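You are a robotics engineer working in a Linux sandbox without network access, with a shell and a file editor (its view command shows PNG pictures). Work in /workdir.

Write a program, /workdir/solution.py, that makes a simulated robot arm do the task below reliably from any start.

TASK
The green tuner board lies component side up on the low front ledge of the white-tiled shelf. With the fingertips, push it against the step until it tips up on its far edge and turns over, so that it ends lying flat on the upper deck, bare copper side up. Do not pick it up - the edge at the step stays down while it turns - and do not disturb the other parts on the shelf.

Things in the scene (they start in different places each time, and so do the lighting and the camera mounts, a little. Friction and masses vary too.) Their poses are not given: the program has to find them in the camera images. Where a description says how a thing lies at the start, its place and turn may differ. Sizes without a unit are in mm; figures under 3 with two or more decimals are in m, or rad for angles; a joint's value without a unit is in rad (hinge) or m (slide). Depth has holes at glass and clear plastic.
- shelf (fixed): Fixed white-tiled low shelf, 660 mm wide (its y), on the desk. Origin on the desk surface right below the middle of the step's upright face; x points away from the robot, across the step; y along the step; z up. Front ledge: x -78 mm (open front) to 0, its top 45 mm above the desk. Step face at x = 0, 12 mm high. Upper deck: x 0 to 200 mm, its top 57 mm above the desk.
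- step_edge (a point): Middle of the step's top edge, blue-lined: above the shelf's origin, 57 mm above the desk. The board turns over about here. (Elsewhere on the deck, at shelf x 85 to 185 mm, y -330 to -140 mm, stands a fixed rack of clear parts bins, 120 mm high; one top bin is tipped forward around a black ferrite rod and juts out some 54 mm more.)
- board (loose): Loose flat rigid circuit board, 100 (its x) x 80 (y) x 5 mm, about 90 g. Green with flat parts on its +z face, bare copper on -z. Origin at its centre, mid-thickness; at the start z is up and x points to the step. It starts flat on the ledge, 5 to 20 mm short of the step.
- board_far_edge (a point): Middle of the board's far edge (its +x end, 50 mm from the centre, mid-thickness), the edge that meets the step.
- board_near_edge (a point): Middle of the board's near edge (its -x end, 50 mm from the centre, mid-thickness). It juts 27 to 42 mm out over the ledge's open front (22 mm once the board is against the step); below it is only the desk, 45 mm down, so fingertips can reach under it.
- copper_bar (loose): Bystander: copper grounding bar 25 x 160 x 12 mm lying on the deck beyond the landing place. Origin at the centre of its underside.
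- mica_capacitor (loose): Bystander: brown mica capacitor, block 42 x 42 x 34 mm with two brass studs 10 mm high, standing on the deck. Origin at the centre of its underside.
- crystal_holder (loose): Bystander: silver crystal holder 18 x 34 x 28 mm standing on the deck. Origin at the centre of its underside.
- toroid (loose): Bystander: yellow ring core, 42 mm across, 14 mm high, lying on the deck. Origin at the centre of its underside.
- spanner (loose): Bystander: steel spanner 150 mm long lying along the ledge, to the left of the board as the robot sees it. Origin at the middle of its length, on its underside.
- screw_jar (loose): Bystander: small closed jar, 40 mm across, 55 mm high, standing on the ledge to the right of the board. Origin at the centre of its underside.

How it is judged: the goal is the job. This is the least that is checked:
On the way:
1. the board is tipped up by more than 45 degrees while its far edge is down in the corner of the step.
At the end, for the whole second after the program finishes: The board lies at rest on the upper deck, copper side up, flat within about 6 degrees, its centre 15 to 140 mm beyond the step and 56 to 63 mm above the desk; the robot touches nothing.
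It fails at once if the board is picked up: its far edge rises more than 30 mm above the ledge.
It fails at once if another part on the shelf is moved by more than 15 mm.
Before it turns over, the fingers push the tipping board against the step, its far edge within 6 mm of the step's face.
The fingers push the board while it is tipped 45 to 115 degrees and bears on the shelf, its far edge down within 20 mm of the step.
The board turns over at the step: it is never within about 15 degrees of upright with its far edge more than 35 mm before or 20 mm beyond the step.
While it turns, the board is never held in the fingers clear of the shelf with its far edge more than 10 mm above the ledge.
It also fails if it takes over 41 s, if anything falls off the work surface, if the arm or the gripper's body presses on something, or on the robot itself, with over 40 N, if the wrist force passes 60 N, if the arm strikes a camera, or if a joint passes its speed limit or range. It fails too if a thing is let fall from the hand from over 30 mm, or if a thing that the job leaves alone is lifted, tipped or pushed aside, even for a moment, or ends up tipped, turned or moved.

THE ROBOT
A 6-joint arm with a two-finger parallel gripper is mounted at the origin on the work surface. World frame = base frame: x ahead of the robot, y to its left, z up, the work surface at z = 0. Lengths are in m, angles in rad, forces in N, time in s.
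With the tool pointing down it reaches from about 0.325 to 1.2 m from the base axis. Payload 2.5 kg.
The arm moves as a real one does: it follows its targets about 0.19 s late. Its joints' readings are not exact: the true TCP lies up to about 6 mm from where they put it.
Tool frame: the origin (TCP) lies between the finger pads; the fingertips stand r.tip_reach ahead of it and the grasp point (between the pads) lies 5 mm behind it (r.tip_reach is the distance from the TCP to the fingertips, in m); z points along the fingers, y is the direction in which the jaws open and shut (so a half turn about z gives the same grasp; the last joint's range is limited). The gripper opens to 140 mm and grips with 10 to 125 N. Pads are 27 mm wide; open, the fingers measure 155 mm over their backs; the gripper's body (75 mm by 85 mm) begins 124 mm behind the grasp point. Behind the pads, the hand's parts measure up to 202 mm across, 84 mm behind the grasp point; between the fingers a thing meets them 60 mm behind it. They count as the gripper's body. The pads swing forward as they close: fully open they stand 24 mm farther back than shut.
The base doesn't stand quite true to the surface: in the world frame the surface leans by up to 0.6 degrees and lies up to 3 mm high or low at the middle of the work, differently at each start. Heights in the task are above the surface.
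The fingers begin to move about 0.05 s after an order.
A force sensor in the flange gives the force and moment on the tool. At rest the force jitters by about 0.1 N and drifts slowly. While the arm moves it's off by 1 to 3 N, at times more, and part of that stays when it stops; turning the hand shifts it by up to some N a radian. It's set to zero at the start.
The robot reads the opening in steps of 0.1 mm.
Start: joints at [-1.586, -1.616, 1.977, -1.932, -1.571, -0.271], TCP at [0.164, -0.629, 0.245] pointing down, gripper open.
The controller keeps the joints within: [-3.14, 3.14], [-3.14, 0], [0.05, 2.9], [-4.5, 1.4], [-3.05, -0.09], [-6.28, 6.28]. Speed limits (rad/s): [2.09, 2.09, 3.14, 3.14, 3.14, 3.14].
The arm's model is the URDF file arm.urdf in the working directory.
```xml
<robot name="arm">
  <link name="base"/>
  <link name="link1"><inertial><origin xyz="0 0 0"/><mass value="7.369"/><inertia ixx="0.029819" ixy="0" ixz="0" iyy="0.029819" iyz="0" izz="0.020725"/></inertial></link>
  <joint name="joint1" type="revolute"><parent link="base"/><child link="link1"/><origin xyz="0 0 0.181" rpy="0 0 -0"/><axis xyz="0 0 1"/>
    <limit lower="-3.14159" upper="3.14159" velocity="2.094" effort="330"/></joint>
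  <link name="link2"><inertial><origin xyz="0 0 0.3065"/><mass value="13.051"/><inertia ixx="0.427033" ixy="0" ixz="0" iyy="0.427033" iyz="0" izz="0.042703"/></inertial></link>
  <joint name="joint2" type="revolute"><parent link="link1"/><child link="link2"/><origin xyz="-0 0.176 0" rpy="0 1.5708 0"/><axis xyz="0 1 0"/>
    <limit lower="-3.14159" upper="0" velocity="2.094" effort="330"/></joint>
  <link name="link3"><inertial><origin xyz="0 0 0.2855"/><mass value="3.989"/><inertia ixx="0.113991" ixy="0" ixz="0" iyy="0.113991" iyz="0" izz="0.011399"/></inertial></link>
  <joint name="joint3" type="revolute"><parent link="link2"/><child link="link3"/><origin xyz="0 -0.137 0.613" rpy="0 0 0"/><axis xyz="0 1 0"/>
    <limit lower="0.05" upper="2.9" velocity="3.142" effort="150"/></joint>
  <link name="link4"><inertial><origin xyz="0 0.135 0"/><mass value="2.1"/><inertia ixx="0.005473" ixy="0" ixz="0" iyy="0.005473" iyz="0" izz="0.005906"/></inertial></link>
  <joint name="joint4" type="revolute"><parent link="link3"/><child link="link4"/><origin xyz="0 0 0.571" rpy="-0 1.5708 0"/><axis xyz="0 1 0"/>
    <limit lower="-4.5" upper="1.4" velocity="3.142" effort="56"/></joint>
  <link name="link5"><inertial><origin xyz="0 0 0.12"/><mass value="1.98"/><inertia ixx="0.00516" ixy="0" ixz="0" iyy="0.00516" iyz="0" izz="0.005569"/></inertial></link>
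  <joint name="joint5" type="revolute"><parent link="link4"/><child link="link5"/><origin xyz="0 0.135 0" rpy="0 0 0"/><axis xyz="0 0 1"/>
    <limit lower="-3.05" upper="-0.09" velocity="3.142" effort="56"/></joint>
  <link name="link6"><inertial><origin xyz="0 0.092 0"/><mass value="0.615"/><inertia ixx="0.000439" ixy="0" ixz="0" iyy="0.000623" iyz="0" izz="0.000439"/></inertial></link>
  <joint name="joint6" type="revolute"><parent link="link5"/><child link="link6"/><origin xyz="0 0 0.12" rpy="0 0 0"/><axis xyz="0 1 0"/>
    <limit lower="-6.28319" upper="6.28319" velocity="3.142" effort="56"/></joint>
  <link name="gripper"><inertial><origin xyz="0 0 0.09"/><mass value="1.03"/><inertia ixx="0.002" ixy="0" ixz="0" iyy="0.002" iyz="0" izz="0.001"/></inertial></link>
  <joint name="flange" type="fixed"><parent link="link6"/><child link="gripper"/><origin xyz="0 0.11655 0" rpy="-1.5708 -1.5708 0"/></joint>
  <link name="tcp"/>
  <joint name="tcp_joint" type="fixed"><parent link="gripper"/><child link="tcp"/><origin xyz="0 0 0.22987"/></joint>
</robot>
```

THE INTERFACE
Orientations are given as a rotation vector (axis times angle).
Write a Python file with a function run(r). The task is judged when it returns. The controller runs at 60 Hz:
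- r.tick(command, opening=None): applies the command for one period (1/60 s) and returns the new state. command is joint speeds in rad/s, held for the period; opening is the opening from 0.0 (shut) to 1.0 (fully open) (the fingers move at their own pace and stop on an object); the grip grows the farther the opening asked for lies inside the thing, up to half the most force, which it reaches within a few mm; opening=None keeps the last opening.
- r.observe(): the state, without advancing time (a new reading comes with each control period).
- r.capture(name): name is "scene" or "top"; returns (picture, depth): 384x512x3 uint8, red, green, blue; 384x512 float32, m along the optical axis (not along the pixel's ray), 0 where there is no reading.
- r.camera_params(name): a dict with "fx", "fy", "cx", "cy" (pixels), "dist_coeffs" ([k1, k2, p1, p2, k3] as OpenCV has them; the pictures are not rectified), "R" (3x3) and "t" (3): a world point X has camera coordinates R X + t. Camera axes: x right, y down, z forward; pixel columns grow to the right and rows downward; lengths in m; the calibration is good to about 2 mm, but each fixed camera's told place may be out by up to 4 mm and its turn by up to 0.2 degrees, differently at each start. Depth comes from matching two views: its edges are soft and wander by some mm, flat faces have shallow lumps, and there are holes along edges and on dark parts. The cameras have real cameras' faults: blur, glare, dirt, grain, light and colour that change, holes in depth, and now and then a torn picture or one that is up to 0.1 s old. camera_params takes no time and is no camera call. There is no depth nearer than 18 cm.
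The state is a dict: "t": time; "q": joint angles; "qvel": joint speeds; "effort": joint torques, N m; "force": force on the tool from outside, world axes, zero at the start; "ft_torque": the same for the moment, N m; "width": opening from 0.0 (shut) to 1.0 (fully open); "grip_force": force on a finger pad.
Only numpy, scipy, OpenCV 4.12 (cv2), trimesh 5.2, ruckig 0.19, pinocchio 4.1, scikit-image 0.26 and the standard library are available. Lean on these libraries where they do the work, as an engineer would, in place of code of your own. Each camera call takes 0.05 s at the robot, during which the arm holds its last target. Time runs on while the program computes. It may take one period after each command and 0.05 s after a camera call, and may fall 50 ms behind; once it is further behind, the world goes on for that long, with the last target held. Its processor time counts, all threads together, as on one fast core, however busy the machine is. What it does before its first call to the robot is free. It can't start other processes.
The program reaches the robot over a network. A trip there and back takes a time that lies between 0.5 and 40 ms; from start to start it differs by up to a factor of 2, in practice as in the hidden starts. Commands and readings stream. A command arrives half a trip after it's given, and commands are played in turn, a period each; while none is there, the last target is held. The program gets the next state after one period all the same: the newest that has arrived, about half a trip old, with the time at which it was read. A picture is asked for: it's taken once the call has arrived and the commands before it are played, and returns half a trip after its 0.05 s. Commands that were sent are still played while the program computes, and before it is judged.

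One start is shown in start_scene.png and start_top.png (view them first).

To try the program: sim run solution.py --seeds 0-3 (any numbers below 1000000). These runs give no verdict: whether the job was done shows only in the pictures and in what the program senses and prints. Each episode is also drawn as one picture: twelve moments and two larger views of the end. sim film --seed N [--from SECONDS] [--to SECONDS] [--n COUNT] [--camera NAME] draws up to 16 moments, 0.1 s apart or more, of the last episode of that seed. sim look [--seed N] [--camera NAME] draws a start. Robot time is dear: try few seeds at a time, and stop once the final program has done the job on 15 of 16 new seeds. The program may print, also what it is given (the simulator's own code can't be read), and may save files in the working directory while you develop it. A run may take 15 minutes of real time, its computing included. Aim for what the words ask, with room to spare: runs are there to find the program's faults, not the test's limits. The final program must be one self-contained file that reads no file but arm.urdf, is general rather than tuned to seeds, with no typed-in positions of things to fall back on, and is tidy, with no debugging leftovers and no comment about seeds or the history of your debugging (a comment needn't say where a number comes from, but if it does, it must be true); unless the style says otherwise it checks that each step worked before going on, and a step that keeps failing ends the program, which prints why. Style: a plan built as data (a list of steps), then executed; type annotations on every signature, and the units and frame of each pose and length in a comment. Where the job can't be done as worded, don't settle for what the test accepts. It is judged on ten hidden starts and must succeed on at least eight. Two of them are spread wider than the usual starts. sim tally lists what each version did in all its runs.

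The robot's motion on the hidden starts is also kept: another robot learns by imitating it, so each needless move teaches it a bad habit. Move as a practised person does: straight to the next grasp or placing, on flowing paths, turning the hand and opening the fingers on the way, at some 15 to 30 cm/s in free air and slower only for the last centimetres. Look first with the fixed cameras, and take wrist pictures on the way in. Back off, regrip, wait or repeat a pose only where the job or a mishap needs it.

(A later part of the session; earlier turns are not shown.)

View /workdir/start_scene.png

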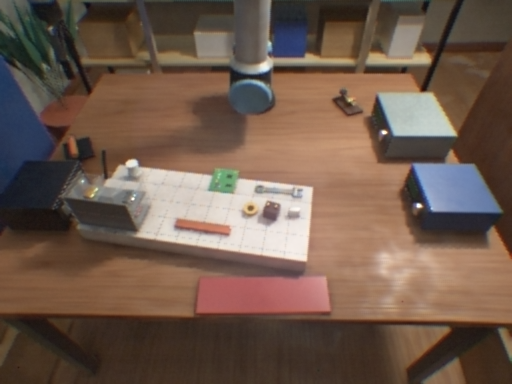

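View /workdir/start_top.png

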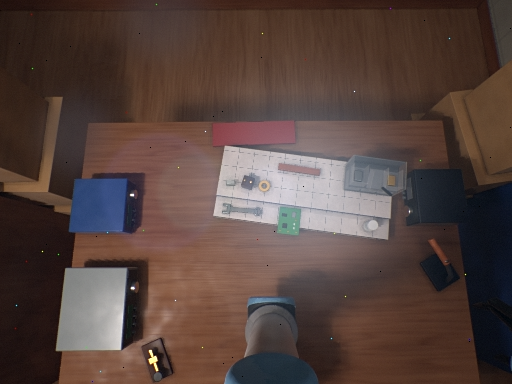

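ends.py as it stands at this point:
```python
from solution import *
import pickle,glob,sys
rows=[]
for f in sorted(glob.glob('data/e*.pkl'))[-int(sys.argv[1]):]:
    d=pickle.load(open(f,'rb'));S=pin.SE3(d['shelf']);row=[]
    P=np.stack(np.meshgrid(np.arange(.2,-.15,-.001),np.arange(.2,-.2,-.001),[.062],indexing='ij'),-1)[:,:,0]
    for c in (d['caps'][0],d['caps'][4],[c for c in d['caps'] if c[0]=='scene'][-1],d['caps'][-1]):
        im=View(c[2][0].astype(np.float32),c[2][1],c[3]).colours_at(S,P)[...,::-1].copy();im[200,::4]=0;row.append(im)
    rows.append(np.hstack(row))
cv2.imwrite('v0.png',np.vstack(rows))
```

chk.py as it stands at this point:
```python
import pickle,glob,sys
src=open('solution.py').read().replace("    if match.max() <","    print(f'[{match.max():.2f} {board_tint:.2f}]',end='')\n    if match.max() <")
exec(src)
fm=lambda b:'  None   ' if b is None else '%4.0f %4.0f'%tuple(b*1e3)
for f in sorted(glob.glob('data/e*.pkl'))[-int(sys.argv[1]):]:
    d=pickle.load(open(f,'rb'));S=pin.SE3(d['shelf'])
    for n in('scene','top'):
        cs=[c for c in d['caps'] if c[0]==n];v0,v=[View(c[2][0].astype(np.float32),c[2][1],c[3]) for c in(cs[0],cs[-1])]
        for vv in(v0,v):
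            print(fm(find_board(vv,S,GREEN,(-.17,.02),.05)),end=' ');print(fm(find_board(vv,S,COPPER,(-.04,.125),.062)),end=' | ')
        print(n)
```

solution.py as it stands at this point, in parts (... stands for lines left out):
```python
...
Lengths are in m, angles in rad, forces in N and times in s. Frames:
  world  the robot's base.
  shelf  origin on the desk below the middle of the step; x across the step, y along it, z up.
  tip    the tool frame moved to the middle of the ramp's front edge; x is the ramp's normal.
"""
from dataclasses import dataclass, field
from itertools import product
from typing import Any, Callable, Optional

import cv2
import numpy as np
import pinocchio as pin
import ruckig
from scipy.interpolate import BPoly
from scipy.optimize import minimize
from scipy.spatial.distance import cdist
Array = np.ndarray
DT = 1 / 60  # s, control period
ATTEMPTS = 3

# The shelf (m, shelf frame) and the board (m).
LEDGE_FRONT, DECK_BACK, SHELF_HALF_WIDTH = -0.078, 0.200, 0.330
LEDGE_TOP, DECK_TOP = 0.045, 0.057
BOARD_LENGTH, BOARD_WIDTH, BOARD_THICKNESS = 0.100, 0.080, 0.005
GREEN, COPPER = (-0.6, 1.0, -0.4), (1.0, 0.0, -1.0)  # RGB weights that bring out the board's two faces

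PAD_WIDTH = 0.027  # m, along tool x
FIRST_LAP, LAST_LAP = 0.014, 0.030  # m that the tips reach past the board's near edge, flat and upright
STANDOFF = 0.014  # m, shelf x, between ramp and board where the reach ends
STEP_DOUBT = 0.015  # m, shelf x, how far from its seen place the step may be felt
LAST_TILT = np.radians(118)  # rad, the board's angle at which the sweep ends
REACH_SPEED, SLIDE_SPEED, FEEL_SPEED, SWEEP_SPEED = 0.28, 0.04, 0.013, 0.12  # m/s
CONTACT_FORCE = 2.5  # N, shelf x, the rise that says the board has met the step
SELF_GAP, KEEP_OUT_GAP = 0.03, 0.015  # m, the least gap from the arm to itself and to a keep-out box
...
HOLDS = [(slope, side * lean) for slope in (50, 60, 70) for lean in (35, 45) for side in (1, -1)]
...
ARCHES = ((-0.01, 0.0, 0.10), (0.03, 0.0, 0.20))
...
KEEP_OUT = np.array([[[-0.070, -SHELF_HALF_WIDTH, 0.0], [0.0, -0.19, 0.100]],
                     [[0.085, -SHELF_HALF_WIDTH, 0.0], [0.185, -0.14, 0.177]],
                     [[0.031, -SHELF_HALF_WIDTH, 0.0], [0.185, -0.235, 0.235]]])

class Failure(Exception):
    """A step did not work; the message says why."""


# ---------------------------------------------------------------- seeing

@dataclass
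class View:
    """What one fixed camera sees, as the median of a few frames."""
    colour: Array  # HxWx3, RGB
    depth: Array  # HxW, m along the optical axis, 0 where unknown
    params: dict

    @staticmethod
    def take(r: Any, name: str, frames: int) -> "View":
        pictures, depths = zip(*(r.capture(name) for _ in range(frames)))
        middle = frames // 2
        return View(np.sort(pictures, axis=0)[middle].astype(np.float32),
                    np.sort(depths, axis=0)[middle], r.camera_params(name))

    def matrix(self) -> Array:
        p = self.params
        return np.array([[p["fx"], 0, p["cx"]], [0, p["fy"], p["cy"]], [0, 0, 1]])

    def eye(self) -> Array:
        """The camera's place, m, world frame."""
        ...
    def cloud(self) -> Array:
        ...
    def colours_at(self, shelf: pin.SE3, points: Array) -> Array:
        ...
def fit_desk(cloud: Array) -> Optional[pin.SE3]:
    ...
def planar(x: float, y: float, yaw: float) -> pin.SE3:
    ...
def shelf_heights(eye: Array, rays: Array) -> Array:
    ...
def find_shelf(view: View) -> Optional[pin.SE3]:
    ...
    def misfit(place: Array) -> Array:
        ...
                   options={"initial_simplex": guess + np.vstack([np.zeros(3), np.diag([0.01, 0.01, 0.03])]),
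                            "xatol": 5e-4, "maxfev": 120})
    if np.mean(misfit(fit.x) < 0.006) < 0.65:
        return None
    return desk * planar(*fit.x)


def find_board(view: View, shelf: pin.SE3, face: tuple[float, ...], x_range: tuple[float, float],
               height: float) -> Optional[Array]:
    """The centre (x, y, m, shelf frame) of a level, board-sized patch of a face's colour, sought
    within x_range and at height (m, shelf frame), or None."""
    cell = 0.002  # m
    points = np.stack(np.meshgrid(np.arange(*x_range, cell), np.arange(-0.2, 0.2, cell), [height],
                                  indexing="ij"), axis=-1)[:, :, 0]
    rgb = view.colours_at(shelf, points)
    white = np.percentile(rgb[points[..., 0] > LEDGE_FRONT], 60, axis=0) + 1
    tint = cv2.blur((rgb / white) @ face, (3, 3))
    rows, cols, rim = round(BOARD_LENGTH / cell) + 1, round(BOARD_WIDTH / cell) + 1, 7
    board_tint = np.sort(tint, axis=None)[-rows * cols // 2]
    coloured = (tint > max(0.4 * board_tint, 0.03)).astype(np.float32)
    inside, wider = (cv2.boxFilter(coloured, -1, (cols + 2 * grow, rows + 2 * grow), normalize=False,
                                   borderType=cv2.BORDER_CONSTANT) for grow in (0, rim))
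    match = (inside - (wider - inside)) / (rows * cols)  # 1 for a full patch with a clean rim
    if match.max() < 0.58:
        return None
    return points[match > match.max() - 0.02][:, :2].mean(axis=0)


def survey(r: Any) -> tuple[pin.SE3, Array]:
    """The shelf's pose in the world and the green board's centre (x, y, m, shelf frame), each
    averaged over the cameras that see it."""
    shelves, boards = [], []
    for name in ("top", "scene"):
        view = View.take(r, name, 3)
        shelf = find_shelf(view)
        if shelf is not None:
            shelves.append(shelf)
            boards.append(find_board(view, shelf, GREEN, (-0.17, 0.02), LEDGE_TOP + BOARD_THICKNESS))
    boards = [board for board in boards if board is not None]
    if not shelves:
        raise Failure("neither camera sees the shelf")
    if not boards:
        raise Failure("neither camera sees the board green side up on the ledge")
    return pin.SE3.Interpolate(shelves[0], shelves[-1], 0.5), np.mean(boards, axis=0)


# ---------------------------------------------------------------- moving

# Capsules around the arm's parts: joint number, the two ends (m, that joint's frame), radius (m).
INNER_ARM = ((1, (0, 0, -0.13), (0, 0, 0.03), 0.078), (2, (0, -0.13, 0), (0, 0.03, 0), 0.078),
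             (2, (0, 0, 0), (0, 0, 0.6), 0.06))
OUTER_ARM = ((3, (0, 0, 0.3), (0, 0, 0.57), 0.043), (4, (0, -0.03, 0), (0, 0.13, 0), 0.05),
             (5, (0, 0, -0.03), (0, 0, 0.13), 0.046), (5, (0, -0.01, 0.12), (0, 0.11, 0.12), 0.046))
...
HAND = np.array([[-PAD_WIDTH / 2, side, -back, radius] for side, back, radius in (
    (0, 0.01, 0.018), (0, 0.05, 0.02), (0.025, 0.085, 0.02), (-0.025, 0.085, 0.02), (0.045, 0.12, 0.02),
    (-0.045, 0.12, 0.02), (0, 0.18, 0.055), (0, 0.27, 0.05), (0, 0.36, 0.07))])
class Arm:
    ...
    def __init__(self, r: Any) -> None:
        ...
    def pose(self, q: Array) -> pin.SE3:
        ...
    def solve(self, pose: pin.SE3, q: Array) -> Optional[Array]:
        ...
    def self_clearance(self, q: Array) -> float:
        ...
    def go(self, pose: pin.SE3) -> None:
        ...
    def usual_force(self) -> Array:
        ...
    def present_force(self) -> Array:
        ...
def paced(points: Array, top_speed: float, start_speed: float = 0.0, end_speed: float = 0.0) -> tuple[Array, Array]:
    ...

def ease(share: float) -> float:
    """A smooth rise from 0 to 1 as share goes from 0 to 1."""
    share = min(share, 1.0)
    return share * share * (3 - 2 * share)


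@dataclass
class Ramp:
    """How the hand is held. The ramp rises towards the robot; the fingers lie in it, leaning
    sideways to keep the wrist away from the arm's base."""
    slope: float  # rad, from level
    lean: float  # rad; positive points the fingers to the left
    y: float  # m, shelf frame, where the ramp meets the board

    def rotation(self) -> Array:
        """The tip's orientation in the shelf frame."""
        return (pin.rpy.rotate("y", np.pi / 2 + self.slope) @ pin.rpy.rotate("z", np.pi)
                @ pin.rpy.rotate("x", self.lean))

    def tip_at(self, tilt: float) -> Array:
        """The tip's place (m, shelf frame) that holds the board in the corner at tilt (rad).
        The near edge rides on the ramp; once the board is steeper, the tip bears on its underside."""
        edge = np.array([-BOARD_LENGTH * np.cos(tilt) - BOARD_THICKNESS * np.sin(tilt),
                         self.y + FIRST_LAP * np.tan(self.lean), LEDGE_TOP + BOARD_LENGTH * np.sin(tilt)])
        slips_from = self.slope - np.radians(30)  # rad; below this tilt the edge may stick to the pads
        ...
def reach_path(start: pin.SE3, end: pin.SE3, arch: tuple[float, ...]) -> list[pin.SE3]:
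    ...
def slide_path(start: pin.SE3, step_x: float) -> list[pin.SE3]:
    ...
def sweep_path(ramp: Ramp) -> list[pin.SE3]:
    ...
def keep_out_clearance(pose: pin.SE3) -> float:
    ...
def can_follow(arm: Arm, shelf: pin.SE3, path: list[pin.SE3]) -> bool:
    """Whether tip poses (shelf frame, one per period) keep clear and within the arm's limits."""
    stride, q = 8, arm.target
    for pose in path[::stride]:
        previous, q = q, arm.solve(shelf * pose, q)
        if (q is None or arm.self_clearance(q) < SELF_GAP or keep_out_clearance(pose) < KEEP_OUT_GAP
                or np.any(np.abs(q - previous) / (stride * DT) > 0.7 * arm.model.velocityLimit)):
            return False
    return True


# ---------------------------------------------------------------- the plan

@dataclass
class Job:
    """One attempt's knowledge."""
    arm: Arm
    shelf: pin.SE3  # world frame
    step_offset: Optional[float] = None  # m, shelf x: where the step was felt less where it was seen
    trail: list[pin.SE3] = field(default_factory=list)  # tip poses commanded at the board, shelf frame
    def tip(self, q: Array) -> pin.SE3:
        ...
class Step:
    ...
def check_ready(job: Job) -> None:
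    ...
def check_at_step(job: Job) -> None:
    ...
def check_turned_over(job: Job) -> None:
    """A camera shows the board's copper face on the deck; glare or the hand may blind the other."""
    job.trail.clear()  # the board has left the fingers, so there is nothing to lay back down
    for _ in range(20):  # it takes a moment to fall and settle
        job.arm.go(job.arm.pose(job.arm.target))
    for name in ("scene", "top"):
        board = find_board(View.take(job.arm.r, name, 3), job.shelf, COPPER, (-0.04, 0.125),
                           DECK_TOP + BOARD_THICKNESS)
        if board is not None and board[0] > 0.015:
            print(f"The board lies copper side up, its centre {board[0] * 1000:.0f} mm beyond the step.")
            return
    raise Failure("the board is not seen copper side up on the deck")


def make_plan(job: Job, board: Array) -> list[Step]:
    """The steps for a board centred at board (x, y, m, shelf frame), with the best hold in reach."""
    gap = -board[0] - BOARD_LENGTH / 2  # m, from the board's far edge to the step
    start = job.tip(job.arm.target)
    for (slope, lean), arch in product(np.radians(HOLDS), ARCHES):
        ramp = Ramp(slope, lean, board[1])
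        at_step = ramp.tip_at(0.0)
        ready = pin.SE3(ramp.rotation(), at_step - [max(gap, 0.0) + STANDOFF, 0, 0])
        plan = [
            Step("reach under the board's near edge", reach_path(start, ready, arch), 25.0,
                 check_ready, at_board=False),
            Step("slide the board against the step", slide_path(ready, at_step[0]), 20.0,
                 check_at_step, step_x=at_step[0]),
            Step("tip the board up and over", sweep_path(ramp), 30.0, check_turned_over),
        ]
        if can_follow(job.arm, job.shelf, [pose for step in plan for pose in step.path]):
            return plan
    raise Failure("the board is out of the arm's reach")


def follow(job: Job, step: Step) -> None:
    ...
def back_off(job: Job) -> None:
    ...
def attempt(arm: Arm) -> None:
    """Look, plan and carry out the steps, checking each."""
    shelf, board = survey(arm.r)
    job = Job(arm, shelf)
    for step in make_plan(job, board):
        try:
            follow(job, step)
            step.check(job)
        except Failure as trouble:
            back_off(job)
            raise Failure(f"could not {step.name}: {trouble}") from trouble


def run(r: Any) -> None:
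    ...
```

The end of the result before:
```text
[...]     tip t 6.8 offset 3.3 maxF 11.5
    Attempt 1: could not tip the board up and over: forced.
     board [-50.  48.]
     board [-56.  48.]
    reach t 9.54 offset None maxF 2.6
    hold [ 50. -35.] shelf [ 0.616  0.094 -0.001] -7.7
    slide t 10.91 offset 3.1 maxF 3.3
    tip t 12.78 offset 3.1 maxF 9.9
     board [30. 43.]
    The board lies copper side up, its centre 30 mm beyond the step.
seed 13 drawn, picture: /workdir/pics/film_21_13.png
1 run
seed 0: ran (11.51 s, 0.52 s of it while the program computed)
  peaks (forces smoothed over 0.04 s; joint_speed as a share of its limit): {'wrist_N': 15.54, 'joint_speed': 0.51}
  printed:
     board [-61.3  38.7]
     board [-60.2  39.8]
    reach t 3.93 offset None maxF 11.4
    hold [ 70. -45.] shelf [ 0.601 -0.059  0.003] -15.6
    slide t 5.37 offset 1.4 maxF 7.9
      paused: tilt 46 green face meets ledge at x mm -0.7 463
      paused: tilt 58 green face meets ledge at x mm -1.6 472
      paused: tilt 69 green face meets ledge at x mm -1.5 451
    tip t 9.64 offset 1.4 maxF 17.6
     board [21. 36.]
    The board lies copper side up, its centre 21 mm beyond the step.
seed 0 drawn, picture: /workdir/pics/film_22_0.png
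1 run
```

```bash
cd /workdir; python3 ends.py 4 2>/dev/null; python3 chk.py 4
```

View /workdir/v0.png

```text
[0.91 0.19] -56   39 [0.55 0.05]  None    | [0.49 0.03]  None    [0.91 0.37]  37   41 | scene
[0.00 0.00]  None    [0.00 0.00]  None    | [0.21 0.02]  None    [0.02 0.00]  None    | top
[0.90 0.17] -68  -50 [0.33 0.04]  None    | [0.00 0.01]  None    [0.91 0.21]  27  -54 | scene
[0.89 0.32] -63  -47 [0.62 0.05]  30  157 | [0.09 0.01]  None    [0.81 0.52]  29  -51 | top
[0.90 0.22] -68   43 [0.25 0.04]  None    | [0.00 0.00]  None    [0.91 0.25]  29   43 | scene
[0.89 0.17] -65   45 [0.03 0.02]  None    | [0.12 0.02]  None    [0.71 0.15]  32   49 | top
[0.89 0.20] -65   38 [0.22 0.05]  None    | [0.01 0.01]  None    [0.94 0.27]  21   36 | scene
[0.92 0.20] -58   40 [0.08 0.02]  None    | [0.05 0.00]  None    [0.80 0.31]  31   38 | top
```

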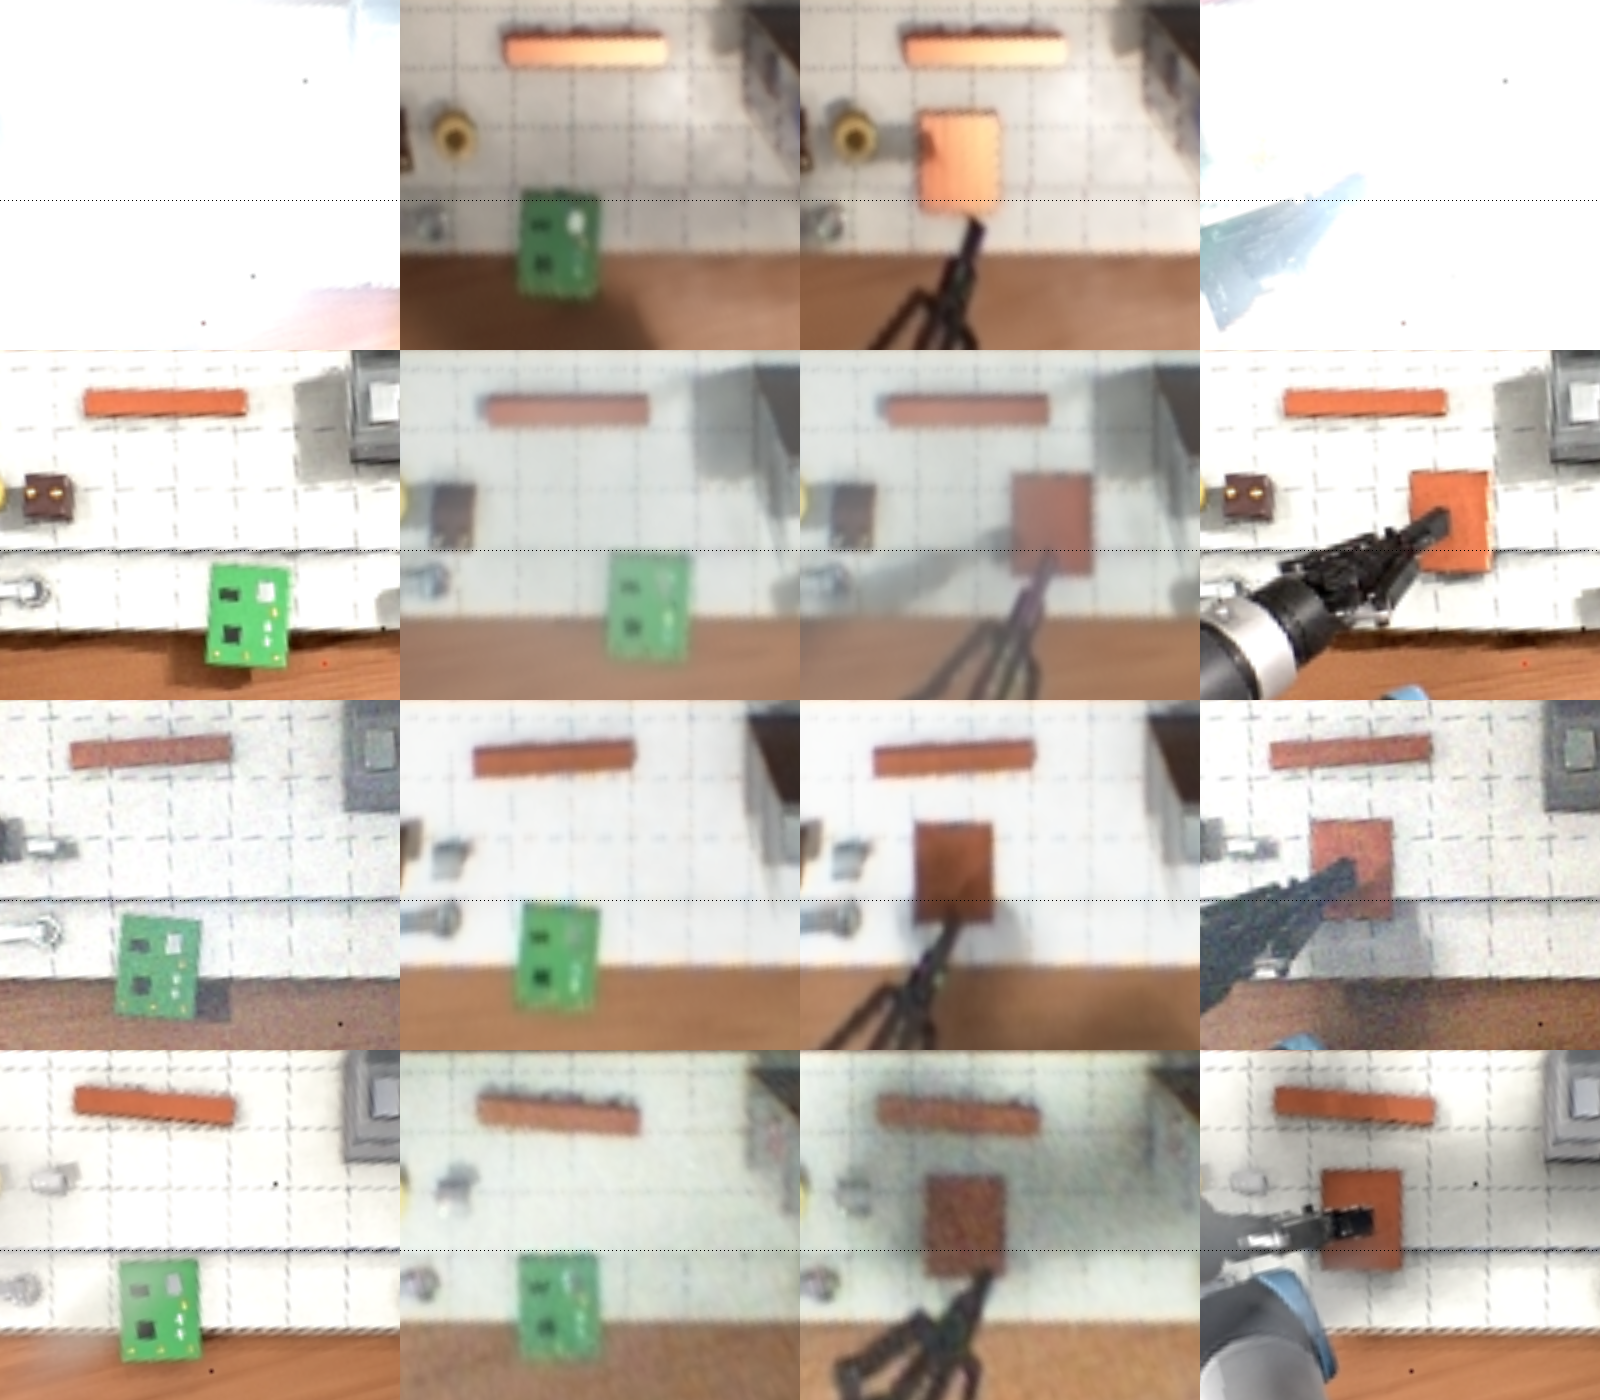

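```bash
cd /workdir; python3 - <<'E'
s=open('solution.py').read()
a=s.index('def find_board');b=s.index('    cell = 0.002')
s=s[:a]+'''def find_board(view: View, shelf: pin.SE3, face: Face) -> Optional[Array]:
    """The centre (x, y, m, shelf frame) of a level, board-sized patch that looks like face, or None."""
'''+s[b:]
s=s.replace("np.arange(*x_range, cell), np.arange(-0.2, 0.2, cell), [height]","np.arange(*face.x_range, cell), np.arange(-0.2, 0.2, cell), [face.height]").replace("@ face, (3, 3)","@ face.weights, (3, 3)")
s=s.replace("GREEN, COPPER = (-0.6, 1.0, -0.4), (1.0, 0.0, -1.0)  # RGB weights that bring out the board's two faces\n","")
s=s.replace('''@dataclass
class View:''','''@dataclass
class Face:
    """How one face of the board looks, and where to search for it."""
    weights: tuple[float, float, float]  # of red, green and blue, to bring out its colour
    x_range: tuple[float, float]  # m, shelf frame
    height: float  # m, shelf frame


GREEN_ON_LEDGE = Face((-0.6, 1.0, -0.4), (-0.17, 0.02), LEDGE_TOP + BOARD_THICKNESS)
COPPER_ON_DECK = Face((1.0, 0.0, -1.0), (-0.04, 0.125), DECK_TOP + BOARD_THICKNESS)


@dataclass
class View:''')
a=s.index('def survey');b=s.index('# ---------------------------------------------------------------- moving')
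s=s[:a]+'''def sightings(r: Any, face: Face) -> Iterator[tuple[pin.SE3, Array]]:
    """From each camera that sees both (glare can blind either): the shelf's pose in the world and
    the centre of the board's face (x, y, m, shelf frame)."""
    for name in ("scene", "top"):
        view = View.take(r, name)
        shelf = find_shelf(view)
        board = None if shelf is None else find_board(view, shelf, face)
        if board is not None:
            yield shelf, board


def survey(r: Any) -> tuple[pin.SE3, Array]:
    """The shelf's pose in the world and the green board's centre (x, y, m, shelf frame), averaged
    over the cameras."""
    seen = list(sightings(r, GREEN_ON_LEDGE))
    if not seen:
        raise Failure("neither camera sees the board green side up on the shelf's ledge")
    shelves, boards = zip(*seen)
    return pin.SE3.Interpolate(shelves[0], shelves[-1], 0.5), np.mean(boards, axis=0)


'''+s[b:]
s=s.replace("Callable, Optional","Callable, Iterator, Optional")
s=s.replace('''def take(r: Any, name: str, frames: int) -> "View":
        pictures, depths = zip(*(r.capture(name) for _ in range(frames)))
        middle = frames // 2
        return View(np.sort(pictures, axis=0)[middle].astype(np.float32),
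                    np.sort(depths, axis=0)[middle], r.camera_params(name))''','''def take(r: Any, name: str) -> "View":
        pictures, depths = zip(*(r.capture(name) for _ in range(3)))
        return View(np.sort(pictures, axis=0)[1].astype(np.float32), np.sort(depths, axis=0)[1],
                    r.camera_params(name))''').replace("median of a few frames","median of three frames")
a=s.index('    for name in ("scene", "top"):\n        board = find_board');b=s.index('            print(f"The board lies')
s=s[:a]+'''    for _, board in sightings(job.arm.r, COPPER_ON_DECK):
        if board[0] > 0.015 and abs(board[1] - job.board[1]) < BOARD_WIDTH / 2:
'''+s[b:]
s=s.replace("on the deck; glare or the hand may blind the other.","on the deck, beyond where it was pushed.")
s=s.replace('''    shelf: pin.SE3  # world frame
''','''    shelf: pin.SE3  # world frame
    board: Array  # x, y, m, shelf frame: the board's centre before it is touched
''')
s=s.replace('''def make_plan(job: Job, board: Array) -> list[Step]:
    """The steps for a board centred at board (x, y, m, shelf frame), with the best hold in reach."""
    gap = -board[0]''','''def make_plan(job: Job) -> list[Step]:
    """The steps of the job, with the best hold that the arm can reach."""
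    gap = -job.board[0]''').replace("Ramp(slope, lean, board[1])","Ramp(slope, lean, job.board[1])")
s=s.replace('''    shelf, board = survey(arm.r)
    job = Job(arm, shelf)
    for step in make_plan(job, board):''','''    job = Job(arm, *survey(arm.r))
    for step in make_plan(job):''')
open('solution.py','w').write(s)
E
cat solution.py; python3 -m pyflakes solution.py 2>&1 | head; awk 'length>115' solution.py
```

```text
"""Turn the tuner board over the shelf's step with the shut fingertips.

The hand is tilted so that the narrow side of the shut fingers forms a ramp under the board's
near edge. The ramp slides the board against the step, then sweeps up and over it on a slightly
tightening arc, so that friction keeps the far edge pressed into the corner.

Lengths are in m, angles in rad, forces in N and times in s. Frames:
  world  the robot's base.
  shelf  origin on the desk below the middle of the step; x across the step, y along it, z up.
  tip    the tool frame moved to the middle of the ramp's front edge; x is the ramp's normal.
"""
from dataclasses import dataclass, field
from itertools import product
from typing import Any, Callable, Iterator, Optional

import cv2
import numpy as np
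import pinocchio as pin
import ruckig
from scipy.interpolate import BPoly
from scipy.optimize import minimize
from scipy.spatial.distance import cdist

Array = np.ndarray
DT = 1 / 60  # s, control period
ATTEMPTS = 3

# The shelf (m, shelf frame) and the board (m).
LEDGE_FRONT, DECK_BACK, SHELF_HALF_WIDTH = -0.078, 0.200, 0.330
LEDGE_TOP, DECK_TOP = 0.045, 0.057
BOARD_LENGTH, BOARD_WIDTH, BOARD_THICKNESS = 0.100, 0.080, 0.005

PAD_WIDTH = 0.027  # m, along tool x
FIRST_LAP, LAST_LAP = 0.014, 0.030  # m that the tips reach past the board's near edge, flat and upright
STANDOFF = 0.014  # m, shelf x, between ramp and board where the reach ends
STEP_DOUBT = 0.015  # m, shelf x, how far from its seen place the step may be felt
LAST_TILT = np.radians(118)  # rad, the board's angle at which the sweep ends
REACH_SPEED, SLIDE_SPEED, FEEL_SPEED, SWEEP_SPEED = 0.28, 0.04, 0.013, 0.12  # m/s
CONTACT_FORCE = 2.5  # N, shelf x, the rise that says the board has met the step
SELF_GAP, KEEP_OUT_GAP = 0.03, 0.015  # m, the least gap from the arm to itself and to a keep-out box
# Ways to hold the hand, best first: the ramp's slope and the fingers' lean, degrees.
HOLDS = [(slope, side * lean) for slope in (50, 60, 70) for lean in (35, 45) for side in (1, -1)]
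# How the reach arches above the straight line, m, shelf frame; the second passes wider of the base.
ARCHES = ((-0.01, 0.0, 0.10), (0.03, 0.0, 0.20))
# Keep-out boxes, low and high corner, m, shelf frame: the jar's end of the ledge, the rack, and
# the rack's tipped bin with its rod.
KEEP_OUT = np.array([[[-0.070, -SHELF_HALF_WIDTH, 0.0], [0.0, -0.19, 0.100]],
                     [[0.085, -SHELF_HALF_WIDTH, 0.0], [0.185, -0.14, 0.177]],
                     [[0.031, -SHELF_HALF_WIDTH, 0.0], [0.185, -0.235, 0.235]]])


class Failure(Exception):
    """A step did not work; the message says why."""


# ---------------------------------------------------------------- seeing

@dataclass
class Face:
    """How one face of the board looks, and where to search for it."""
    weights: tuple[float, float, float]  # of red, green and blue, to bring out its colour
    x_range: tuple[float, float]  # m, shelf frame
    height: float  # m, shelf frame


GREEN_ON_LEDGE = Face((-0.6, 1.0, -0.4), (-0.17, 0.02), LEDGE_TOP + BOARD_THICKNESS)
COPPER_ON_DECK = Face((1.0, 0.0, -1.0), (-0.04, 0.125), DECK_TOP + BOARD_THICKNESS)


@dataclass
class View:
    """What one fixed camera sees, as the median of three frames."""
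    colour: Array  # HxWx3, RGB
    depth: Array  # HxW, m along the optical axis, 0 where unknown
    params: dict

    @staticmethod
    def take(r: Any, name: str) -> "View":
        pictures, depths = zip(*(r.capture(name) for _ in range(3)))
        return View(np.sort(pictures, axis=0)[1].astype(np.float32), np.sort(depths, axis=0)[1],
                    r.camera_params(name))

    def matrix(self) -> Array:
        p = self.params
        return np.array([[p["fx"], 0, p["cx"]], [0, p["fy"], p["cy"]], [0, 0, 1]])

    def eye(self) -> Array:
        """The camera's place, m, world frame."""
        return -self.params["R"].T @ self.params["t"]

    def cloud(self) -> Array:
        """HxWx3 points, m, world frame; NaN where there is no depth."""
        rows, cols = np.indices(self.depth.shape, dtype=np.float32)
        flat = cv2.undistortPoints(np.dstack([cols, rows]).reshape(-1, 1, 2), self.matrix(),
                                   self.params["dist_coeffs"]).reshape(*rows.shape, 2)
        rays = np.dstack([flat, np.ones_like(rows)]) @ self.params["R"]
        return self.eye() + rays * np.where(self.depth > 0, self.depth, np.nan)[..., None]

    def colours_at(self, shelf: pin.SE3, points: Array) -> Array:
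        """RGB at an MxNx3 grid of points (m, shelf frame); shelf is the pose in the world."""
        world = points.reshape(-1, 3) @ shelf.rotation.T + shelf.translation
        pixels = cv2.projectPoints(world, cv2.Rodrigues(self.params["R"])[0], self.params["t"],
                                   self.matrix(), self.params["dist_coeffs"])[0]
        pixels = pixels.reshape(*points.shape[:2], 2).astype(np.float32)
        return cv2.remap(self.colour, pixels, None, cv2.INTER_LINEAR)


def fit_desk(cloud: Array) -> Optional[pin.SE3]:
    """The world pose of a frame lying in the desk's surface, from a cloud (m, world frame), or None."""
    points = cloud[::2, ::2].reshape(-1, 3)
    points = points[(np.abs(points[:, 2]) < 0.025) & (np.linalg.norm(points[:, :2], axis=1) < 0.9)
                    & (points[:, 0] > 0.2)]
    if len(points) < 500:
        return None
    terms = np.c_[points[:, :2], np.ones(len(points))]
    inliers = np.ones(len(points), bool)
    for _ in range(6):
        plane = np.linalg.lstsq(terms[inliers], points[inliers, 2], rcond=None)[0]
        error = points[:, 2] - terms @ plane
        inliers = np.abs(error) < 2.2 * error[inliers].std()
    return pin.SE3(pin.exp3(np.array([plane[1], -plane[0], 0.0])), np.array([0.0, 0.0, plane[2]]))


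def planar(x: float, y: float, yaw: float) -> pin.SE3:
    """The pose shifted by x, y (m) and turned by yaw (rad) within its parent's xy plane."""
    return pin.SE3(pin.rpy.rpyToMatrix(0.0, 0.0, yaw), np.array([x, y, 0.0]))


def shelf_heights(eye: Array, rays: Array) -> Array:
    """Height (m) at which 3xN rays from eye (m, shelf frame) meet the bare shelf or the desk."""
    heights = np.zeros(rays.shape[1])
    for front, top in ((LEDGE_FRONT, LEDGE_TOP), (0.0, DECK_TOP)):
        low = ([front, -SHELF_HALF_WIDTH, 0.0] - eye)[:, None] / rays
        high = ([DECK_BACK, SHELF_HALF_WIDTH, top] - eye)[:, None] / rays
        enter, leave = np.minimum(low, high).max(axis=0), np.maximum(low, high).min(axis=0)
        heights = np.maximum(heights, np.where(enter < leave, eye[2] + enter * rays[2], 0.0))
    return heights


def find_shelf(view: View) -> Optional[pin.SE3]:
    """The shelf's pose in the world, by fitting its two tiers to the depth picture, or None."""
    cloud = view.cloud()
    desk = fit_desk(cloud)
    if desk is None:
        return None
    cloud = (cloud - desk.translation) @ desk.rotation  # m, desk frame
    tops = (cloud[..., 2] > LEDGE_TOP - 0.010) & (cloud[..., 2] < DECK_TOP + 0.010)
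    tops = cv2.morphologyEx(tops.astype(np.uint8), cv2.MORPH_OPEN, np.ones((5, 5), np.uint8))
    count, labels, stats, _ = cv2.connectedComponentsWithStats(tops)
    if count < 2:
        return None
    outline = cloud[labels == 1 + stats[1:, cv2.CC_STAT_AREA].argmax()][:, :2]
    yaw = np.radians((cv2.minAreaRect(outline.astype(np.float32))[2] + 45) % 90 - 45)
    axes = planar(0, 0, yaw).rotation[:2, :2]
    along = outline @ axes
    origin = [np.percentile(along[:, 0], 4) - LEDGE_FRONT, np.percentile(along[:, 1], [0.5, 99.5]).mean()]
    guess = np.r_[axes @ origin, yaw]

    points = cloud.reshape(-1, 3)
    local = points[:, :2] @ axes - origin
    points = points[(local[:, 0] > LEDGE_FRONT - 0.04) & (local[:, 0] < DECK_BACK + 0.04)
                    & (np.abs(local[:, 1]) < SHELF_HALF_WIDTH + 0.04)
                    & (np.abs(points[:, 2] - 0.025) < 0.045)][::3]
    eye = desk.actInv(view.eye())

    def misfit(place: Array) -> Array:
        pose = planar(*place)
        return np.abs(shelf_heights(pose.actInv(eye), pose.rotation.T @ (points - eye).T) - points[:, 2])

    fit = minimize(lambda place: np.minimum(misfit(place), 0.03).mean(), guess, method="Nelder-Mead",
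                   options={"initial_simplex": guess + np.vstack([np.zeros(3), np.diag([0.01, 0.01, 0.03])]),
                            "xatol": 5e-4, "maxfev": 120})
    if np.mean(misfit(fit.x) < 0.006) < 0.65:
        return None
    return desk * planar(*fit.x)


def find_board(view: View, shelf: pin.SE3, face: Face) -> Optional[Array]:
    """The centre (x, y, m, shelf frame) of a level, board-sized patch that looks like face, or None."""
    cell = 0.002  # m
    points = np.stack(np.meshgrid(np.arange(*face.x_range, cell), np.arange(-0.2, 0.2, cell), [face.height],
                                  indexing="ij"), axis=-1)[:, :, 0]
    rgb = view.colours_at(shelf, points)
    white = np.percentile(rgb[points[..., 0] > LEDGE_FRONT], 60, axis=0) + 1
    tint = cv2.blur((rgb / white) @ face.weights, (3, 3))
    rows, cols, rim = round(BOARD_LENGTH / cell) + 1, round(BOARD_WIDTH / cell) + 1, 7
    board_tint = np.sort(tint, axis=None)[-rows * cols // 2]
    coloured = (tint > max(0.4 * board_tint, 0.03)).astype(np.float32)
    inside, wider = (cv2.boxFilter(coloured, -1, (cols + 2 * grow, rows + 2 * grow), normalize=False,
                                   borderType=cv2.BORDER_CONSTANT) for grow in (0, rim))
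    match = (inside - (wider - inside)) / (rows * cols)  # 1 for a full patch with a clean rim
    if match.max() < 0.58:
        return None
    return points[match > match.max() - 0.02][:, :2].mean(axis=0)


def sightings(r: Any, face: Face) -> Iterator[tuple[pin.SE3, Array]]:
    """From each camera that sees both (glare can blind either): the shelf's pose in the world and
    the centre of the board's face (x, y, m, shelf frame)."""
    for name in ("scene", "top"):
        view = View.take(r, name)
        shelf = find_shelf(view)
        board = None if shelf is None else find_board(view, shelf, face)
        if board is not None:
            yield shelf, board


def survey(r: Any) -> tuple[pin.SE3, Array]:
    """The shelf's pose in the world and the green board's centre (x, y, m, shelf frame), averaged
    over the cameras."""
    seen = list(sightings(r, GREEN_ON_LEDGE))
    if not seen:
        raise Failure("neither camera sees the board green side up on the shelf's ledge")
    shelves, boards = zip(*seen)
    return pin.SE3.Interpolate(shelves[0], shelves[-1], 0.5), np.mean(boards, axis=0)


# ---------------------------------------------------------------- moving

# Capsules around the arm's parts: joint number, the two ends (m, that joint's frame), radius (m).
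INNER_ARM = ((1, (0, 0, -0.13), (0, 0, 0.03), 0.078), (2, (0, -0.13, 0), (0, 0.03, 0), 0.078),
             (2, (0, 0, 0), (0, 0, 0.6), 0.06))
OUTER_ARM = ((3, (0, 0, 0.3), (0, 0, 0.57), 0.043), (4, (0, -0.03, 0), (0, 0.13, 0), 0.05),
             (5, (0, 0, -0.03), (0, 0, 0.13), 0.046), (5, (0, -0.01, 0.12), (0, 0.11, 0.12), 0.046))
# Spheres around the shut hand: centre (m, tip frame) and radius (m).
HAND = np.array([[-PAD_WIDTH / 2, side, -back, radius] for side, back, radius in (
    (0, 0.01, 0.018), (0, 0.05, 0.02), (0.025, 0.085, 0.02), (-0.025, 0.085, 0.02), (0.045, 0.12, 0.02),
    (-0.045, 0.12, 0.02), (0, 0.18, 0.055), (0, 0.27, 0.05), (0, 0.36, 0.07))])


class Arm:
    """The robot, commanded by poses of the tip frame in the world."""

    def __init__(self, r: Any) -> None:
        self.r = r
        self.model = pin.buildModelFromUrdf("arm.urdf")
        tcp = self.model.frames[self.model.getFrameId("tcp")]
        offset = pin.SE3(np.eye(3), np.array([PAD_WIDTH / 2, 0.0, r.tip_reach]))  # m, tool frame
        self.tip = self.model.addFrame(pin.Frame("tip", tcp.parentJoint, tcp.placement * offset,
                                                 pin.FrameType.OP_FRAME))
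        self.data = self.model.createData()
        self.state = r.observe()
        self.target = np.array(self.state["q"])  # rad, the joint angles last commanded
        self.forces = [self.state["force"]]  # N, world axes, one per period

    def pose(self, q: Array) -> pin.SE3:
        """The tip's pose in the world at joint angles q."""
        pin.framesForwardKinematics(self.model, self.data, q)
        return self.data.oMf[self.tip].copy()

    def solve(self, pose: pin.SE3, q: Array) -> Optional[Array]:
        """Joint angles near q that put the tip at pose (world frame), or None."""
        for _ in range(20):
            error = pin.log6(self.pose(q).actInv(pose)).vector
            if np.linalg.norm(error) < 1e-5:
                inside = (q > self.model.lowerPositionLimit + 0.02) & (q < self.model.upperPositionLimit - 0.02)
                return q if inside.all() else None
            jacobian = pin.computeFrameJacobian(self.model, self.data, q, self.tip)
            q = q + np.linalg.solve(jacobian.T @ jacobian + 1e-6 * np.eye(6), jacobian.T @ error)
        return None

    def self_clearance(self, q: Array) -> float:
        """The gap (m) between the wrist and the shoulder or upper arm."""
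        pin.forwardKinematics(self.model, self.data, q)
        share = np.linspace(0, 1, 12)[:, None]
        spheres = []
        for part in (INNER_ARM, OUTER_ARM):
            ends = [[self.data.oMi[joint].act(np.array(end, float)) for end in (a, b)] for joint, a, b, _ in part]
            spheres.append((np.vstack([a + share * (b - a) for a, b in ends]),
                            np.repeat([capsule[3] for capsule in part], len(share))))
        (inner, inner_radii), (outer, outer_radii) = spheres
        return float((cdist(inner, outer) - inner_radii[:, None] - outer_radii).min())

    def go(self, pose: pin.SE3) -> None:
        """Command the tip to pose (world frame) for one period, with the fingers shutting."""
        q = self.solve(pose, self.target)
        if q is None or np.any(np.abs(q - self.target) / DT > 0.8 * self.model.velocityLimit):
            raise Failure("the arm cannot follow the path")
        self.state = self.r.tick((q - self.target) / DT, opening=0.0)
        self.target = q
        self.forces.append(self.state["force"])

    def usual_force(self) -> Array:
        """The wrist's typical reading over the last 0.4 s, N, world axes."""
        return np.median(self.forces[-24:], axis=0)

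    def present_force(self) -> Array:
        """The wrist's newest reading, lightly smoothed, N, world axes."""
        return np.mean(self.forces[-2:], axis=0)


def paced(points: Array, top_speed: float, start_speed: float = 0.0, end_speed: float = 0.0) -> tuple[Array, Array]:
    """A polyline (m) resampled once per period for a jerk-limited move (speeds in m/s), and the
    share of its length covered at each sample."""
    along = np.r_[0, np.cumsum(np.linalg.norm(np.diff(points, axis=0), axis=1))]
    request = ruckig.InputParameter(1)
    request.current_position, request.target_position = [0.0], [along[-1]]
    request.current_velocity, request.target_velocity = [start_speed], [end_speed]
    request.max_velocity, request.max_acceleration, request.max_jerk = [top_speed], [0.5], [2.5]
    move = ruckig.Trajectory(1)
    ruckig.Ruckig(1).calculate(request, move)
    times = np.linspace(0, move.duration, int(move.duration / DT) + 2)[1:]
    covered = np.array([move.at_time(t)[0][0] for t in times])
    return np.column_stack([np.interp(covered, along, axis) for axis in points.T]), covered / along[-1]


def ease(share: float) -> float:
    """A smooth rise from 0 to 1 as share goes from 0 to 1."""
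    share = min(share, 1.0)
    return share * share * (3 - 2 * share)


@dataclass
class Ramp:
    """How the hand is held. The ramp rises towards the robot; the fingers lie in it, leaning
    sideways to keep the wrist away from the arm's base."""
    slope: float  # rad, from level
    lean: float  # rad; positive points the fingers to the left
    y: float  # m, shelf frame, where the ramp meets the board

    def rotation(self) -> Array:
        """The tip's orientation in the shelf frame."""
        return (pin.rpy.rotate("y", np.pi / 2 + self.slope) @ pin.rpy.rotate("z", np.pi)
                @ pin.rpy.rotate("x", self.lean))

    def tip_at(self, tilt: float) -> Array:
        """The tip's place (m, shelf frame) that holds the board in the corner at tilt (rad).
        The near edge rides on the ramp; once the board is steeper, the tip bears on its underside."""
        edge = np.array([-BOARD_LENGTH * np.cos(tilt) - BOARD_THICKNESS * np.sin(tilt),
                         self.y + FIRST_LAP * np.tan(self.lean), LEDGE_TOP + BOARD_LENGTH * np.sin(tilt)])
        slips_from = self.slope - np.radians(30)  # rad; below this tilt the edge may stick to the pads
        lap = np.interp(tilt, [slips_from, np.pi / 2], [FIRST_LAP, LAST_LAP])
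        slope = max(self.slope, tilt)
        return edge + lap * np.array([np.cos(slope), 0.0, -np.sin(slope)])


def reach_path(start: pin.SE3, end: pin.SE3, arch: tuple[float, ...]) -> list[pin.SE3]:
    """Tip poses (shelf frame) that curve down from start, raised by arch (m, shelf frame), and
    pass through end moving along +x; the hand turns on the way."""
    first, last = start.translation, end.translation
    controls = np.array([first, last + 0.2 * (first - last) + arch, last - [0.03, 0, 0], last])
    points, shares = paced(BPoly(controls[:, None], [0, 1])(np.linspace(0, 1, 200)), REACH_SPEED,
                           end_speed=SLIDE_SPEED)
    turn = pin.log3(start.rotation.T @ end.rotation)
    return [pin.SE3(start.rotation @ pin.exp3(turn * ease(s)), p) for p, s in zip(points, shares)]


def slide_path(start: pin.SE3, step_x: float) -> list[pin.SE3]:
    """Tip poses (shelf frame) from start along +x, slowing down before step_x (m, shelf frame),
    where the board should meet the step."""
    path, place = [], start.translation.copy()
    while place[0] < step_x + STEP_DOUBT:
        place = place + [DT * np.interp(step_x - place[0], [0.008, 0.014], [FEEL_SPEED, SLIDE_SPEED]), 0, 0]
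        path.append(pin.SE3(start.rotation, place))
    return path


def sweep_path(ramp: Ramp) -> list[pin.SE3]:
    """Tip poses (shelf frame) that tip the board up and push it past upright."""
    arc = np.array([ramp.tip_at(tilt) for tilt in np.linspace(0, LAST_TILT, 100)])
    return [pin.SE3(ramp.rotation(), place) for place in paced(arc, SWEEP_SPEED)[0]]


def keep_out_clearance(pose: pin.SE3) -> float:
    """The gap (m) from the hand, with its tip at pose (shelf frame), to the keep-out boxes."""
    centres = (HAND[:, :3] @ pose.rotation.T + pose.translation)[:, None]
    gaps = np.linalg.norm(centres - np.clip(centres, KEEP_OUT[:, 0], KEEP_OUT[:, 1]), axis=2)
    return float((gaps - HAND[:, 3:]).min())


def can_follow(arm: Arm, shelf: pin.SE3, path: list[pin.SE3]) -> bool:
    """Whether tip poses (shelf frame, one per period) keep clear and within the arm's limits."""
    stride, q = 8, arm.target
    for pose in path[::stride]:
        previous, q = q, arm.solve(shelf * pose, q)
        if (q is None or arm.self_clearance(q) < SELF_GAP or keep_out_clearance(pose) < KEEP_OUT_GAP
                or np.any(np.abs(q - previous) / (stride * DT) > 0.7 * arm.model.velocityLimit)):
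            return False
    return True


# ---------------------------------------------------------------- the plan

@dataclass
class Job:
    """One attempt's knowledge."""
    arm: Arm
    shelf: pin.SE3  # world frame
    board: Array  # x, y, m, shelf frame: the board's centre before it is touched
    step_offset: Optional[float] = None  # m, shelf x: where the step was felt less where it was seen
    trail: list[pin.SE3] = field(default_factory=list)  # tip poses commanded at the board, shelf frame

    def tip(self, q: Array) -> pin.SE3:
        """The tip's pose in the shelf frame at joint angles q."""
        return self.shelf.actInv(self.arm.pose(q))


@dataclass
class Step:
    name: str
    path: list[pin.SE3]  # tip poses, shelf frame, one per period
    force_limit: float  # N of change at the wrist at which the step is given up
    check: Callable[[Job], None]  # raises Failure unless the step worked
    at_board: bool = True  # the fingers are on the board, so a failure retraces the path
    step_x: Optional[float] = None  # m, shelf frame: the tip's x near which contact ends the step


def check_ready(job: Job) -> None:
    """The fingers are shut and the tip is following its path."""
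    arm = job.arm
    if arm.state["width"] > 0.03:
        raise Failure("the fingers did not shut")
    if np.linalg.norm(job.tip(arm.state["q"]).translation - job.tip(arm.target).translation) > 0.03:
        raise Failure("the hand did not arrive in front of the board")


def check_at_step(job: Job) -> None:
    """The step was felt through the board."""
    if job.step_offset is None:
        raise Failure("the board was not felt to meet the step")


def check_turned_over(job: Job) -> None:
    """A camera shows the board's copper face on the deck, beyond where it was pushed."""
    job.trail.clear()  # the board has left the fingers, so there is nothing to lay back down
    for _ in range(20):  # it takes a moment to fall and settle
        job.arm.go(job.arm.pose(job.arm.target))
    for _, board in sightings(job.arm.r, COPPER_ON_DECK):
        if board[0] > 0.015 and abs(board[1] - job.board[1]) < BOARD_WIDTH / 2:
            print(f"The board lies copper side up, its centre {board[0] * 1000:.0f} mm beyond the step.")
            return
    raise Failure("the board is not seen copper side up on the deck")


def make_plan(job: Job) -> list[Step]:
    """The steps of the job, with the best hold that the arm can reach."""
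    gap = -job.board[0] - BOARD_LENGTH / 2  # m, from the board's far edge to the step
    start = job.tip(job.arm.target)
    for (slope, lean), arch in product(np.radians(HOLDS), ARCHES):
        ramp = Ramp(slope, lean, job.board[1])
        at_step = ramp.tip_at(0.0)
        ready = pin.SE3(ramp.rotation(), at_step - [max(gap, 0.0) + STANDOFF, 0, 0])
        plan = [
            Step("reach under the board's near edge", reach_path(start, ready, arch), 25.0,
                 check_ready, at_board=False),
            Step("slide the board against the step", slide_path(ready, at_step[0]), 20.0,
                 check_at_step, step_x=at_step[0]),
            Step("tip the board up and over", sweep_path(ramp), 30.0, check_turned_over),
        ]
        if can_follow(job.arm, job.shelf, [pose for step in plan for pose in step.path]):
            return plan
    raise Failure("the board is out of the arm's reach")


def follow(job: Job, step: Step) -> None:
    """Move along a step's path, shifted to where the step was felt, watching the wrist force."""
    arm = job.arm
    unloaded = arm.usual_force()
    shift = np.array([job.step_offset or 0.0, 0.0, 0.0])  # m, shelf frame
    lead = np.zeros(3)  # m, shelf frame: how far the command had run ahead of the contact
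    if job.step_offset is not None:
        lead = job.tip(arm.target).translation - step.path[0].translation - shift
    for count, planned in enumerate(step.path, start=1):
        pose = pin.SE3(planned.rotation, planned.translation + shift + lead * (1 - ease(count / 4)))
        arm.go(job.shelf * pose)
        if step.at_board:
            job.trail.append(pose)
        if np.linalg.norm(arm.present_force() - unloaded) > step.force_limit:
            raise Failure(f"the hand met more than {step.force_limit:.0f} N")
        if step.step_x is not None:
            offset = job.tip(arm.state["q"]).translation[0] - step.step_x
            resistance = (arm.usual_force() - arm.present_force()) @ job.shelf.rotation[:, 0]
            if offset > -STEP_DOUBT and resistance > CONTACT_FORCE:
                job.step_offset = offset
                return


def back_off(job: Job) -> None:
    """Retrace the moves made at the board, which lays it down again."""
    if len(job.trail) > 1:
        for place in paced(np.array([pose.translation for pose in reversed(job.trail)]), SWEEP_SPEED)[0]:
            job.arm.go(job.shelf * pin.SE3(job.trail[0].rotation, place))


def attempt(arm: Arm) -> None:
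    """Look, plan and carry out the steps, checking each."""
    job = Job(arm, *survey(arm.r))
    for step in make_plan(job):
        try:
            follow(job, step)
            step.check(job)
        except Failure as trouble:
            back_off(job)
            raise Failure(f"could not {step.name}: {trouble}") from trouble


def run(r: Any) -> None:
    arm = Arm(r)
    for number in range(1, ATTEMPTS + 1):
        try:
            attempt(arm)
            return
        except Failure as trouble:
            print(f"Attempt {number}: {trouble}.")
    print("Giving up.")
def paced(points: Array, top_speed: float, start_speed: float = 0.0, end_speed: float = 0.0) -> tuple[Array, Array]:
```

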